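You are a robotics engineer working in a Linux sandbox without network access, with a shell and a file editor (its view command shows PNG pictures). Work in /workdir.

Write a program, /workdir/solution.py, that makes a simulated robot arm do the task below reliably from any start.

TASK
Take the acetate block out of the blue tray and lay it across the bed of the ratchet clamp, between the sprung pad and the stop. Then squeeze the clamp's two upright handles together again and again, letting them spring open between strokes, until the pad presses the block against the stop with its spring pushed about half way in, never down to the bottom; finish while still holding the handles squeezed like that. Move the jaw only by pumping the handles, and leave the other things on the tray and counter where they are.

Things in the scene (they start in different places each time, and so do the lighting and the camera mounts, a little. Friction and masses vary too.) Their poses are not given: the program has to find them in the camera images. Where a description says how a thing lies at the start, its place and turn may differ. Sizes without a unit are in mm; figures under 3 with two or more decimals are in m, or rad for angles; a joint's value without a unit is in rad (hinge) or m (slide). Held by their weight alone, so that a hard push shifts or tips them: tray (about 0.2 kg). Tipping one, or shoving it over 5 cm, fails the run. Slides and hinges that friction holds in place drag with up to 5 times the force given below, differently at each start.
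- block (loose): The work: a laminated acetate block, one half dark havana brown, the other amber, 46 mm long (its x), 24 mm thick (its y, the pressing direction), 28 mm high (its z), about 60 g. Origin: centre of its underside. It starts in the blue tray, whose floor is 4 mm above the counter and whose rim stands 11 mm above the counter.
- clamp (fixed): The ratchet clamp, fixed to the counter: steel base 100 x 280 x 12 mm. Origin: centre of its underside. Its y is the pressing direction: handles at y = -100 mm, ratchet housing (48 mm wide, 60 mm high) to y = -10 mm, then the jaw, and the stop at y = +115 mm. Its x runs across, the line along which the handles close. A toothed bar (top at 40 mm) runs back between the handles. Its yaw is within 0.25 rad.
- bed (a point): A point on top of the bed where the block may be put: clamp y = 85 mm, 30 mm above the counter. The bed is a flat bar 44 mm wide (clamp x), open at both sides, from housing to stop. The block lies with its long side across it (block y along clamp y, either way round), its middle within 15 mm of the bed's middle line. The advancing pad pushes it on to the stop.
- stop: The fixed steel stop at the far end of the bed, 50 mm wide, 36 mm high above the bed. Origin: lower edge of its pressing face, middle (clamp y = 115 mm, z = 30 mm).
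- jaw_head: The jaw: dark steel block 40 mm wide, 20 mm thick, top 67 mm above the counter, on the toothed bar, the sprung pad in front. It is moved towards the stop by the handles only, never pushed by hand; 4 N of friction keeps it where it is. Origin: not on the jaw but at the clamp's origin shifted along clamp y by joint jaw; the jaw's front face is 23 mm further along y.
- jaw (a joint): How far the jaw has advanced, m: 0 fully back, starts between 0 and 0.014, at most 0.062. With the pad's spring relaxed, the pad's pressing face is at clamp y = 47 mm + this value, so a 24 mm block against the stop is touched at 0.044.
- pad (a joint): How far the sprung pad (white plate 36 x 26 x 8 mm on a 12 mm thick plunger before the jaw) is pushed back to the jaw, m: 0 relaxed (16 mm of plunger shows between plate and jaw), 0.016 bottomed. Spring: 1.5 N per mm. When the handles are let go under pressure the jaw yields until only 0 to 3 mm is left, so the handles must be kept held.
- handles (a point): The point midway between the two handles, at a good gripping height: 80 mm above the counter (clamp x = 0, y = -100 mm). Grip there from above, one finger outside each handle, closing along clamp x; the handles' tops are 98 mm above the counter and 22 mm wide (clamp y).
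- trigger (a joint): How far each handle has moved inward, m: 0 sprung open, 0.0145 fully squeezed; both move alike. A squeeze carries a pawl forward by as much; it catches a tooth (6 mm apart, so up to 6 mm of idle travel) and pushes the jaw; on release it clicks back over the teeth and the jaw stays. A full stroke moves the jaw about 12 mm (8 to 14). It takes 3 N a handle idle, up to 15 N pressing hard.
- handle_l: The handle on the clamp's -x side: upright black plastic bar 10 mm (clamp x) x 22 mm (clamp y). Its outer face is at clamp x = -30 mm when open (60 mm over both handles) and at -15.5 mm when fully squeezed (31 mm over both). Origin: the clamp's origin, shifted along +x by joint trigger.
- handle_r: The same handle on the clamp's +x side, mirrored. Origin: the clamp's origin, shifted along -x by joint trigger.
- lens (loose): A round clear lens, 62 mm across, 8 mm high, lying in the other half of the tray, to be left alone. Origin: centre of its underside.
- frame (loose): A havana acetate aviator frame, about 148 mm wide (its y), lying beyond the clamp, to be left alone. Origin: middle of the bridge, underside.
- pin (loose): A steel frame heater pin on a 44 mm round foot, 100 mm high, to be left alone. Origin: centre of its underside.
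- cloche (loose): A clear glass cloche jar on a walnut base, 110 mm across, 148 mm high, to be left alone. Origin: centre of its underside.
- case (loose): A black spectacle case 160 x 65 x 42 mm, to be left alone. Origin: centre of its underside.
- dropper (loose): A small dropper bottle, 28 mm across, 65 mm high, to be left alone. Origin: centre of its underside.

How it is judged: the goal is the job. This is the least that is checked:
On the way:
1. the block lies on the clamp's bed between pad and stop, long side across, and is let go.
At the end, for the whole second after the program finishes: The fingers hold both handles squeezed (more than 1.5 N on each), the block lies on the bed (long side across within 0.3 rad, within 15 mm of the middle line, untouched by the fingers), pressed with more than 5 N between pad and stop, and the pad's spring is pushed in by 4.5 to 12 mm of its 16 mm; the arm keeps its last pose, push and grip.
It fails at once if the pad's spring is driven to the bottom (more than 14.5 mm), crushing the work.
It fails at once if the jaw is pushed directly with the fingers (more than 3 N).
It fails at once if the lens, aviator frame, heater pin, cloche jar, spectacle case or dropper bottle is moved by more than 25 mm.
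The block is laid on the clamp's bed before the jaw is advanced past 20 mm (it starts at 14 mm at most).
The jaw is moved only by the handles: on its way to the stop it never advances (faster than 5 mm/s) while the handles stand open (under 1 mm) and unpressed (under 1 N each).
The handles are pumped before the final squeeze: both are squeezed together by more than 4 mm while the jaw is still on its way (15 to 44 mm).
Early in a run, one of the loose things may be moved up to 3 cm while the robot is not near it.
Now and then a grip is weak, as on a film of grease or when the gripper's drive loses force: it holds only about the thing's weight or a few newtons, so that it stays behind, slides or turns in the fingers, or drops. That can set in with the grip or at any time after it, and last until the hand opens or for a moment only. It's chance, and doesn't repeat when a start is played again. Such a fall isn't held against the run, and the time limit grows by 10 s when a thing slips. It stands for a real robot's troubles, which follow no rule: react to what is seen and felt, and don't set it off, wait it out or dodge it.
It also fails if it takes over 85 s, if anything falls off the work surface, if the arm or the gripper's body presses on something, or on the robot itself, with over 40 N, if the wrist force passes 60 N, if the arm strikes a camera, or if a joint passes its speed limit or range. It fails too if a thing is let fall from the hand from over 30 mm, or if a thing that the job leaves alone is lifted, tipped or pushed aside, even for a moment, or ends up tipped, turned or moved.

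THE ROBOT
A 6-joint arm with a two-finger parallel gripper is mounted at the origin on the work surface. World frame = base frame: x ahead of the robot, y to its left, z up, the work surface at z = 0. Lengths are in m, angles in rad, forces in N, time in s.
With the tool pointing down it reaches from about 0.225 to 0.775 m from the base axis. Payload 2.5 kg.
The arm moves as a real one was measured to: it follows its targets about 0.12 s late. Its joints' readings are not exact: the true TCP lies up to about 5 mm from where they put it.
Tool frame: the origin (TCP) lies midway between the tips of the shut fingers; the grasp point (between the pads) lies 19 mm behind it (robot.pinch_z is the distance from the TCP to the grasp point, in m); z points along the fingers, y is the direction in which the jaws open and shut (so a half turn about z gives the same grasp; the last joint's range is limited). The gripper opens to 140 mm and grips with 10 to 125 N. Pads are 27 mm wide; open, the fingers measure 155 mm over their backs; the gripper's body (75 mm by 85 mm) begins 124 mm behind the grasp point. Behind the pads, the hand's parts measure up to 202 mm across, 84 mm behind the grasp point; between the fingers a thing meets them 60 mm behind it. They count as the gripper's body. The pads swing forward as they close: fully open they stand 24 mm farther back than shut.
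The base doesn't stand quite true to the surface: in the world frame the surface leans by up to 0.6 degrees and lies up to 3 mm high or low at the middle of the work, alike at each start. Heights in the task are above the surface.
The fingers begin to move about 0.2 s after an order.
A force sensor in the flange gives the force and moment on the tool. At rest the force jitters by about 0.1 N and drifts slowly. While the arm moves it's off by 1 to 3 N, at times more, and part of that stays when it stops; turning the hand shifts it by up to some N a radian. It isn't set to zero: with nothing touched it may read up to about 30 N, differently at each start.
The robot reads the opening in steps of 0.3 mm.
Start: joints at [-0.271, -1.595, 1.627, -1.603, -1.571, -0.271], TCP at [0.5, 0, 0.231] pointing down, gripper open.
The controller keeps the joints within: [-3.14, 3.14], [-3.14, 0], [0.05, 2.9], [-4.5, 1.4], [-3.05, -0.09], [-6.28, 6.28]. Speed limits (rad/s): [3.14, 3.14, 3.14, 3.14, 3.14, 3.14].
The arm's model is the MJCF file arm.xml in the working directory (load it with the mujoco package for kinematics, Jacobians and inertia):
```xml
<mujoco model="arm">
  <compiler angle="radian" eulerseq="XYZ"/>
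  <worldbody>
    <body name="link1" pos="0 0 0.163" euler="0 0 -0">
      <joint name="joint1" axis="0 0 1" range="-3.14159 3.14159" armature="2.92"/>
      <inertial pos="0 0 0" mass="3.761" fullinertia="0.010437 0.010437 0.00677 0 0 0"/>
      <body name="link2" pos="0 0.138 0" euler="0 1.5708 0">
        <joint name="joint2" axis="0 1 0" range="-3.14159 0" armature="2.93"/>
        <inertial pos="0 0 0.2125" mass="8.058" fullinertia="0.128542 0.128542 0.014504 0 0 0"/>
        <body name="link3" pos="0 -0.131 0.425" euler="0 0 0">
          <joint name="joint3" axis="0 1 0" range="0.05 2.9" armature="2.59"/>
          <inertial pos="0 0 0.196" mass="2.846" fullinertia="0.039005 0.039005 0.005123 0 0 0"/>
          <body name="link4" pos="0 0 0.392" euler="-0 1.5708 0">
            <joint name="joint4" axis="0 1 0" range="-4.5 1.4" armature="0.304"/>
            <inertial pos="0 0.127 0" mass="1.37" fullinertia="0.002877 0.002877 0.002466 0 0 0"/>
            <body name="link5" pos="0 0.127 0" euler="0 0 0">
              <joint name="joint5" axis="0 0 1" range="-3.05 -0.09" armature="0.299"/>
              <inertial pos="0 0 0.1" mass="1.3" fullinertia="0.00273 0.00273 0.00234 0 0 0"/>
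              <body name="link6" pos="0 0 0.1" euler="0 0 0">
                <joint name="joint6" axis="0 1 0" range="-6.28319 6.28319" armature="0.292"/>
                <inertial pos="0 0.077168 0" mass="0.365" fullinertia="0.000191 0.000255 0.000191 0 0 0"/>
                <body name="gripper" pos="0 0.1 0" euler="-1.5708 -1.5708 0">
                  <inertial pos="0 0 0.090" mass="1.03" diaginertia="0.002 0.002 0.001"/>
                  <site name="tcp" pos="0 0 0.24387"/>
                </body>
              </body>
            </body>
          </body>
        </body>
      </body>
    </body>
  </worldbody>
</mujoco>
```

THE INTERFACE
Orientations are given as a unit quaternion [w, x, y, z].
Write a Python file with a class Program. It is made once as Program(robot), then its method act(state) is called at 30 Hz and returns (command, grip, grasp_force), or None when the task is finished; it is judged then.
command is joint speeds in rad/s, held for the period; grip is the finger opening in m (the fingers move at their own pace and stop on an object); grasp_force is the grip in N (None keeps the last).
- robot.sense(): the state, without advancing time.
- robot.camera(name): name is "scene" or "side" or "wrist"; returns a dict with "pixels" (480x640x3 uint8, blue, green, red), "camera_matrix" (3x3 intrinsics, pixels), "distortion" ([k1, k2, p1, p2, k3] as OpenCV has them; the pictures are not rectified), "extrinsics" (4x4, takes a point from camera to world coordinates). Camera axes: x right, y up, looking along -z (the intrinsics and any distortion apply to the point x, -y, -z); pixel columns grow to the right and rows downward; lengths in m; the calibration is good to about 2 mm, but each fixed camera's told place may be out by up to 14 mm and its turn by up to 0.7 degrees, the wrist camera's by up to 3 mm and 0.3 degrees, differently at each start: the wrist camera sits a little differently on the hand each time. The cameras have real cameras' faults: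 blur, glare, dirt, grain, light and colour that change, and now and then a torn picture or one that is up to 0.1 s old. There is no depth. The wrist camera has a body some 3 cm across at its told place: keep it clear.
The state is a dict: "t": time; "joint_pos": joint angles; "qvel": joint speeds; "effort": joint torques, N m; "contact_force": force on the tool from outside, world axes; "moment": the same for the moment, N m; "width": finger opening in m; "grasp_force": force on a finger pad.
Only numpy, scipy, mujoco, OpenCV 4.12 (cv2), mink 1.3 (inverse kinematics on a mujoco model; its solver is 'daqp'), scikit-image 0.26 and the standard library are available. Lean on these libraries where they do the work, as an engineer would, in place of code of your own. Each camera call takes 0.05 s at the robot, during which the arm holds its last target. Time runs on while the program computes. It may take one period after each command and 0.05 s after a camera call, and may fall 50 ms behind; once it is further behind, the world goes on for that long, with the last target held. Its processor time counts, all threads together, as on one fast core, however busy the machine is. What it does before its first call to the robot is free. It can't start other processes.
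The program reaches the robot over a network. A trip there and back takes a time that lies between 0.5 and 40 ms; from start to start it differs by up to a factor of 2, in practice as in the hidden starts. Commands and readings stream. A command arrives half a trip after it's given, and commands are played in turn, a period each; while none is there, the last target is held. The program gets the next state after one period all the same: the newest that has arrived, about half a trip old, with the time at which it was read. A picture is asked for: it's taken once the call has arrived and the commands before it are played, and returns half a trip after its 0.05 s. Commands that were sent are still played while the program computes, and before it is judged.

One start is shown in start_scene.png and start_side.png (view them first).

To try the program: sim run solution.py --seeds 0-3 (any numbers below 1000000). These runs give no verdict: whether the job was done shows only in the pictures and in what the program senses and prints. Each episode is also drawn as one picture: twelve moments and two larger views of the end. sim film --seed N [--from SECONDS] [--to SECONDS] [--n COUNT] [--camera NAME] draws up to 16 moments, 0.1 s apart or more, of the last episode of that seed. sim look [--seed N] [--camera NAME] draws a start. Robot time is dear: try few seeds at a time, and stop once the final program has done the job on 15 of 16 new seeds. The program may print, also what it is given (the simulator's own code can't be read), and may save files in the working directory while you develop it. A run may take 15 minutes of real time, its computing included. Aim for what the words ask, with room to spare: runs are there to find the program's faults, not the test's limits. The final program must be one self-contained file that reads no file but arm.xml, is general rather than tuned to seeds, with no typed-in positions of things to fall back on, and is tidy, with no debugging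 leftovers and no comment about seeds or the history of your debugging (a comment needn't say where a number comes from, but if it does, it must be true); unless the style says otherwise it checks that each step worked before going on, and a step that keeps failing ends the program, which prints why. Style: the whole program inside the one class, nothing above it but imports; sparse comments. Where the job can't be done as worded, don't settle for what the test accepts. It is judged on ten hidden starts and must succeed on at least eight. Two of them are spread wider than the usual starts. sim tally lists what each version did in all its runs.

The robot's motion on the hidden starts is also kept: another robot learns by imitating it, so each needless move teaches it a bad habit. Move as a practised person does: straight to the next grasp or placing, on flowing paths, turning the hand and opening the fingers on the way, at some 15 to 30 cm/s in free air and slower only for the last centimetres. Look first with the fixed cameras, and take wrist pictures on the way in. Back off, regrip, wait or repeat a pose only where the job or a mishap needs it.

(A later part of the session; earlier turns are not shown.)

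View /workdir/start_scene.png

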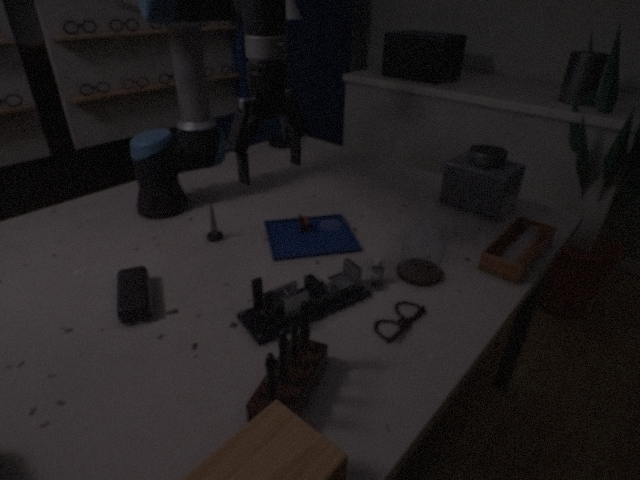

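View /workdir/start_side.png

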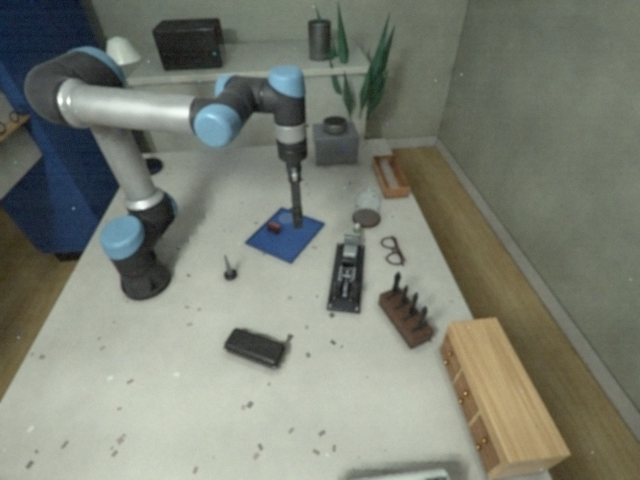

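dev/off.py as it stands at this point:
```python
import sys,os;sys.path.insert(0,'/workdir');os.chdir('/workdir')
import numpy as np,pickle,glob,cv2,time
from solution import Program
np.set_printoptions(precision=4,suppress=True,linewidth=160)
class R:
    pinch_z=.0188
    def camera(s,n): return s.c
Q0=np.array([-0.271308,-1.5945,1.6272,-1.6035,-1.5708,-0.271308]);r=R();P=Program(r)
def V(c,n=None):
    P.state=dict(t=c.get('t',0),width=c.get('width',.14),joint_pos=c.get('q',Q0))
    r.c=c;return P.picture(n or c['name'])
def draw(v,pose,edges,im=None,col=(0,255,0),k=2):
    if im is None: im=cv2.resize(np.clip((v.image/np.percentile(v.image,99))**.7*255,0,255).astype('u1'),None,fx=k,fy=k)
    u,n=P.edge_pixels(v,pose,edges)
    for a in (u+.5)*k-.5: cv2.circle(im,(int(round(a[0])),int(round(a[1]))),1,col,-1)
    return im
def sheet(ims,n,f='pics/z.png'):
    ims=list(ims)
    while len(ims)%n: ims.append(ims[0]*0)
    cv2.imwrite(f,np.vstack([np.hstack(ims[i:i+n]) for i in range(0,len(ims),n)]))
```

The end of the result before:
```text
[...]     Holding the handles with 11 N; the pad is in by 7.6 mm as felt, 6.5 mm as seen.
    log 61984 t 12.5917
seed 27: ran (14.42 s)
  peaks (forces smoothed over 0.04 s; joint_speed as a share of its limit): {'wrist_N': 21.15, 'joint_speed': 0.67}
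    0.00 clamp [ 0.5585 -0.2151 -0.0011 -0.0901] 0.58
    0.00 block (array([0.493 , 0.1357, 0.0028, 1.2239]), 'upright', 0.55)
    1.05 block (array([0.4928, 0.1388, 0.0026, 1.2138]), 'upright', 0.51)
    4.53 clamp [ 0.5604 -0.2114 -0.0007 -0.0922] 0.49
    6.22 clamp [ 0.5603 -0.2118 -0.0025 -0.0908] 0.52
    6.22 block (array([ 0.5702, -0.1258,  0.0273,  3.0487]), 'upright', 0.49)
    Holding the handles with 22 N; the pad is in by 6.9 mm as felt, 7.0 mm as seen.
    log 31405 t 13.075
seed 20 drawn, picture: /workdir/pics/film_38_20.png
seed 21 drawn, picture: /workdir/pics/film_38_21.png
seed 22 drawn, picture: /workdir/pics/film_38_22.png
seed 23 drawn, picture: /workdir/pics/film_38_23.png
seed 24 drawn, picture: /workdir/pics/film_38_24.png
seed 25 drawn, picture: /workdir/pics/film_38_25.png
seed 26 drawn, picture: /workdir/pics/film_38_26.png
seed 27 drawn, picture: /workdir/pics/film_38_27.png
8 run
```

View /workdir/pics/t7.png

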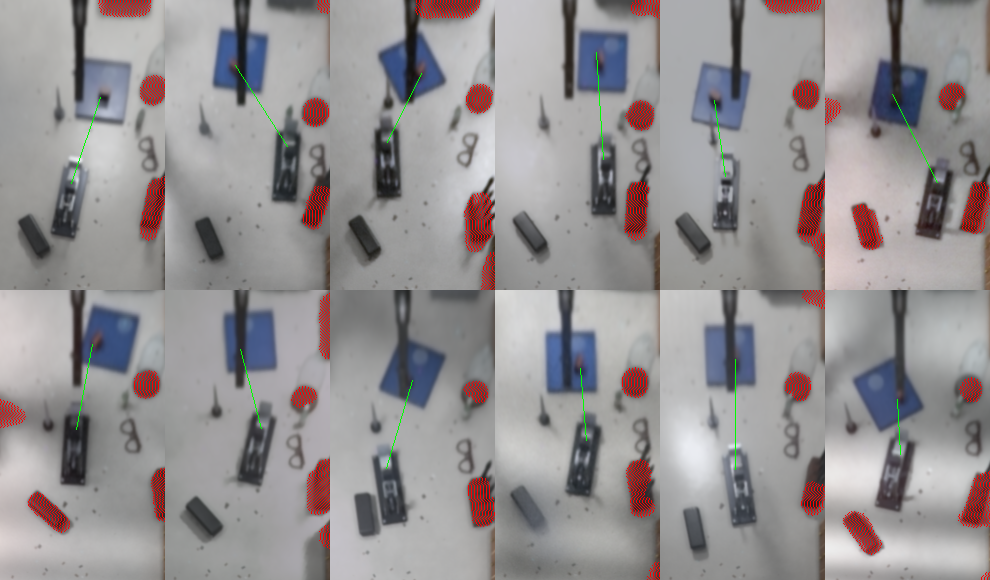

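```bash
cd /workdir; cat > dev/t8.py <<'E'
from off import *
d=pickle.load(open(f'data/run_{sys.argv[1]}.pkl','rb'));p=d['pics'];o=[]
for c in p[:2]:
    v=V(c);top,_,_=P.counter_map(v,.012);a=np.clip(np.exp(top)*150,0,255).astype('u1')[::-1];b=cv2.cvtColor((P.darkness(top)*255).astype('u1'),8)[::-1];o+=[cv2.resize(np.hstack([a,b]),(640,480))];print(P.spot_clamp(v))
sheet([c['pixels'] for c in p[:3]]+o,3,'pics/t8.png')
E
python dev/t8.py 17308
```

View /workdir/pics/t8.png

```text
(array([ 0.62 , -0.154,  0.   ,  0.06 ]), 0.5366940498352051)
(array([ 0.78 , -0.174,  0.   ,  0.18 ]), 0.46715694665908813)
```

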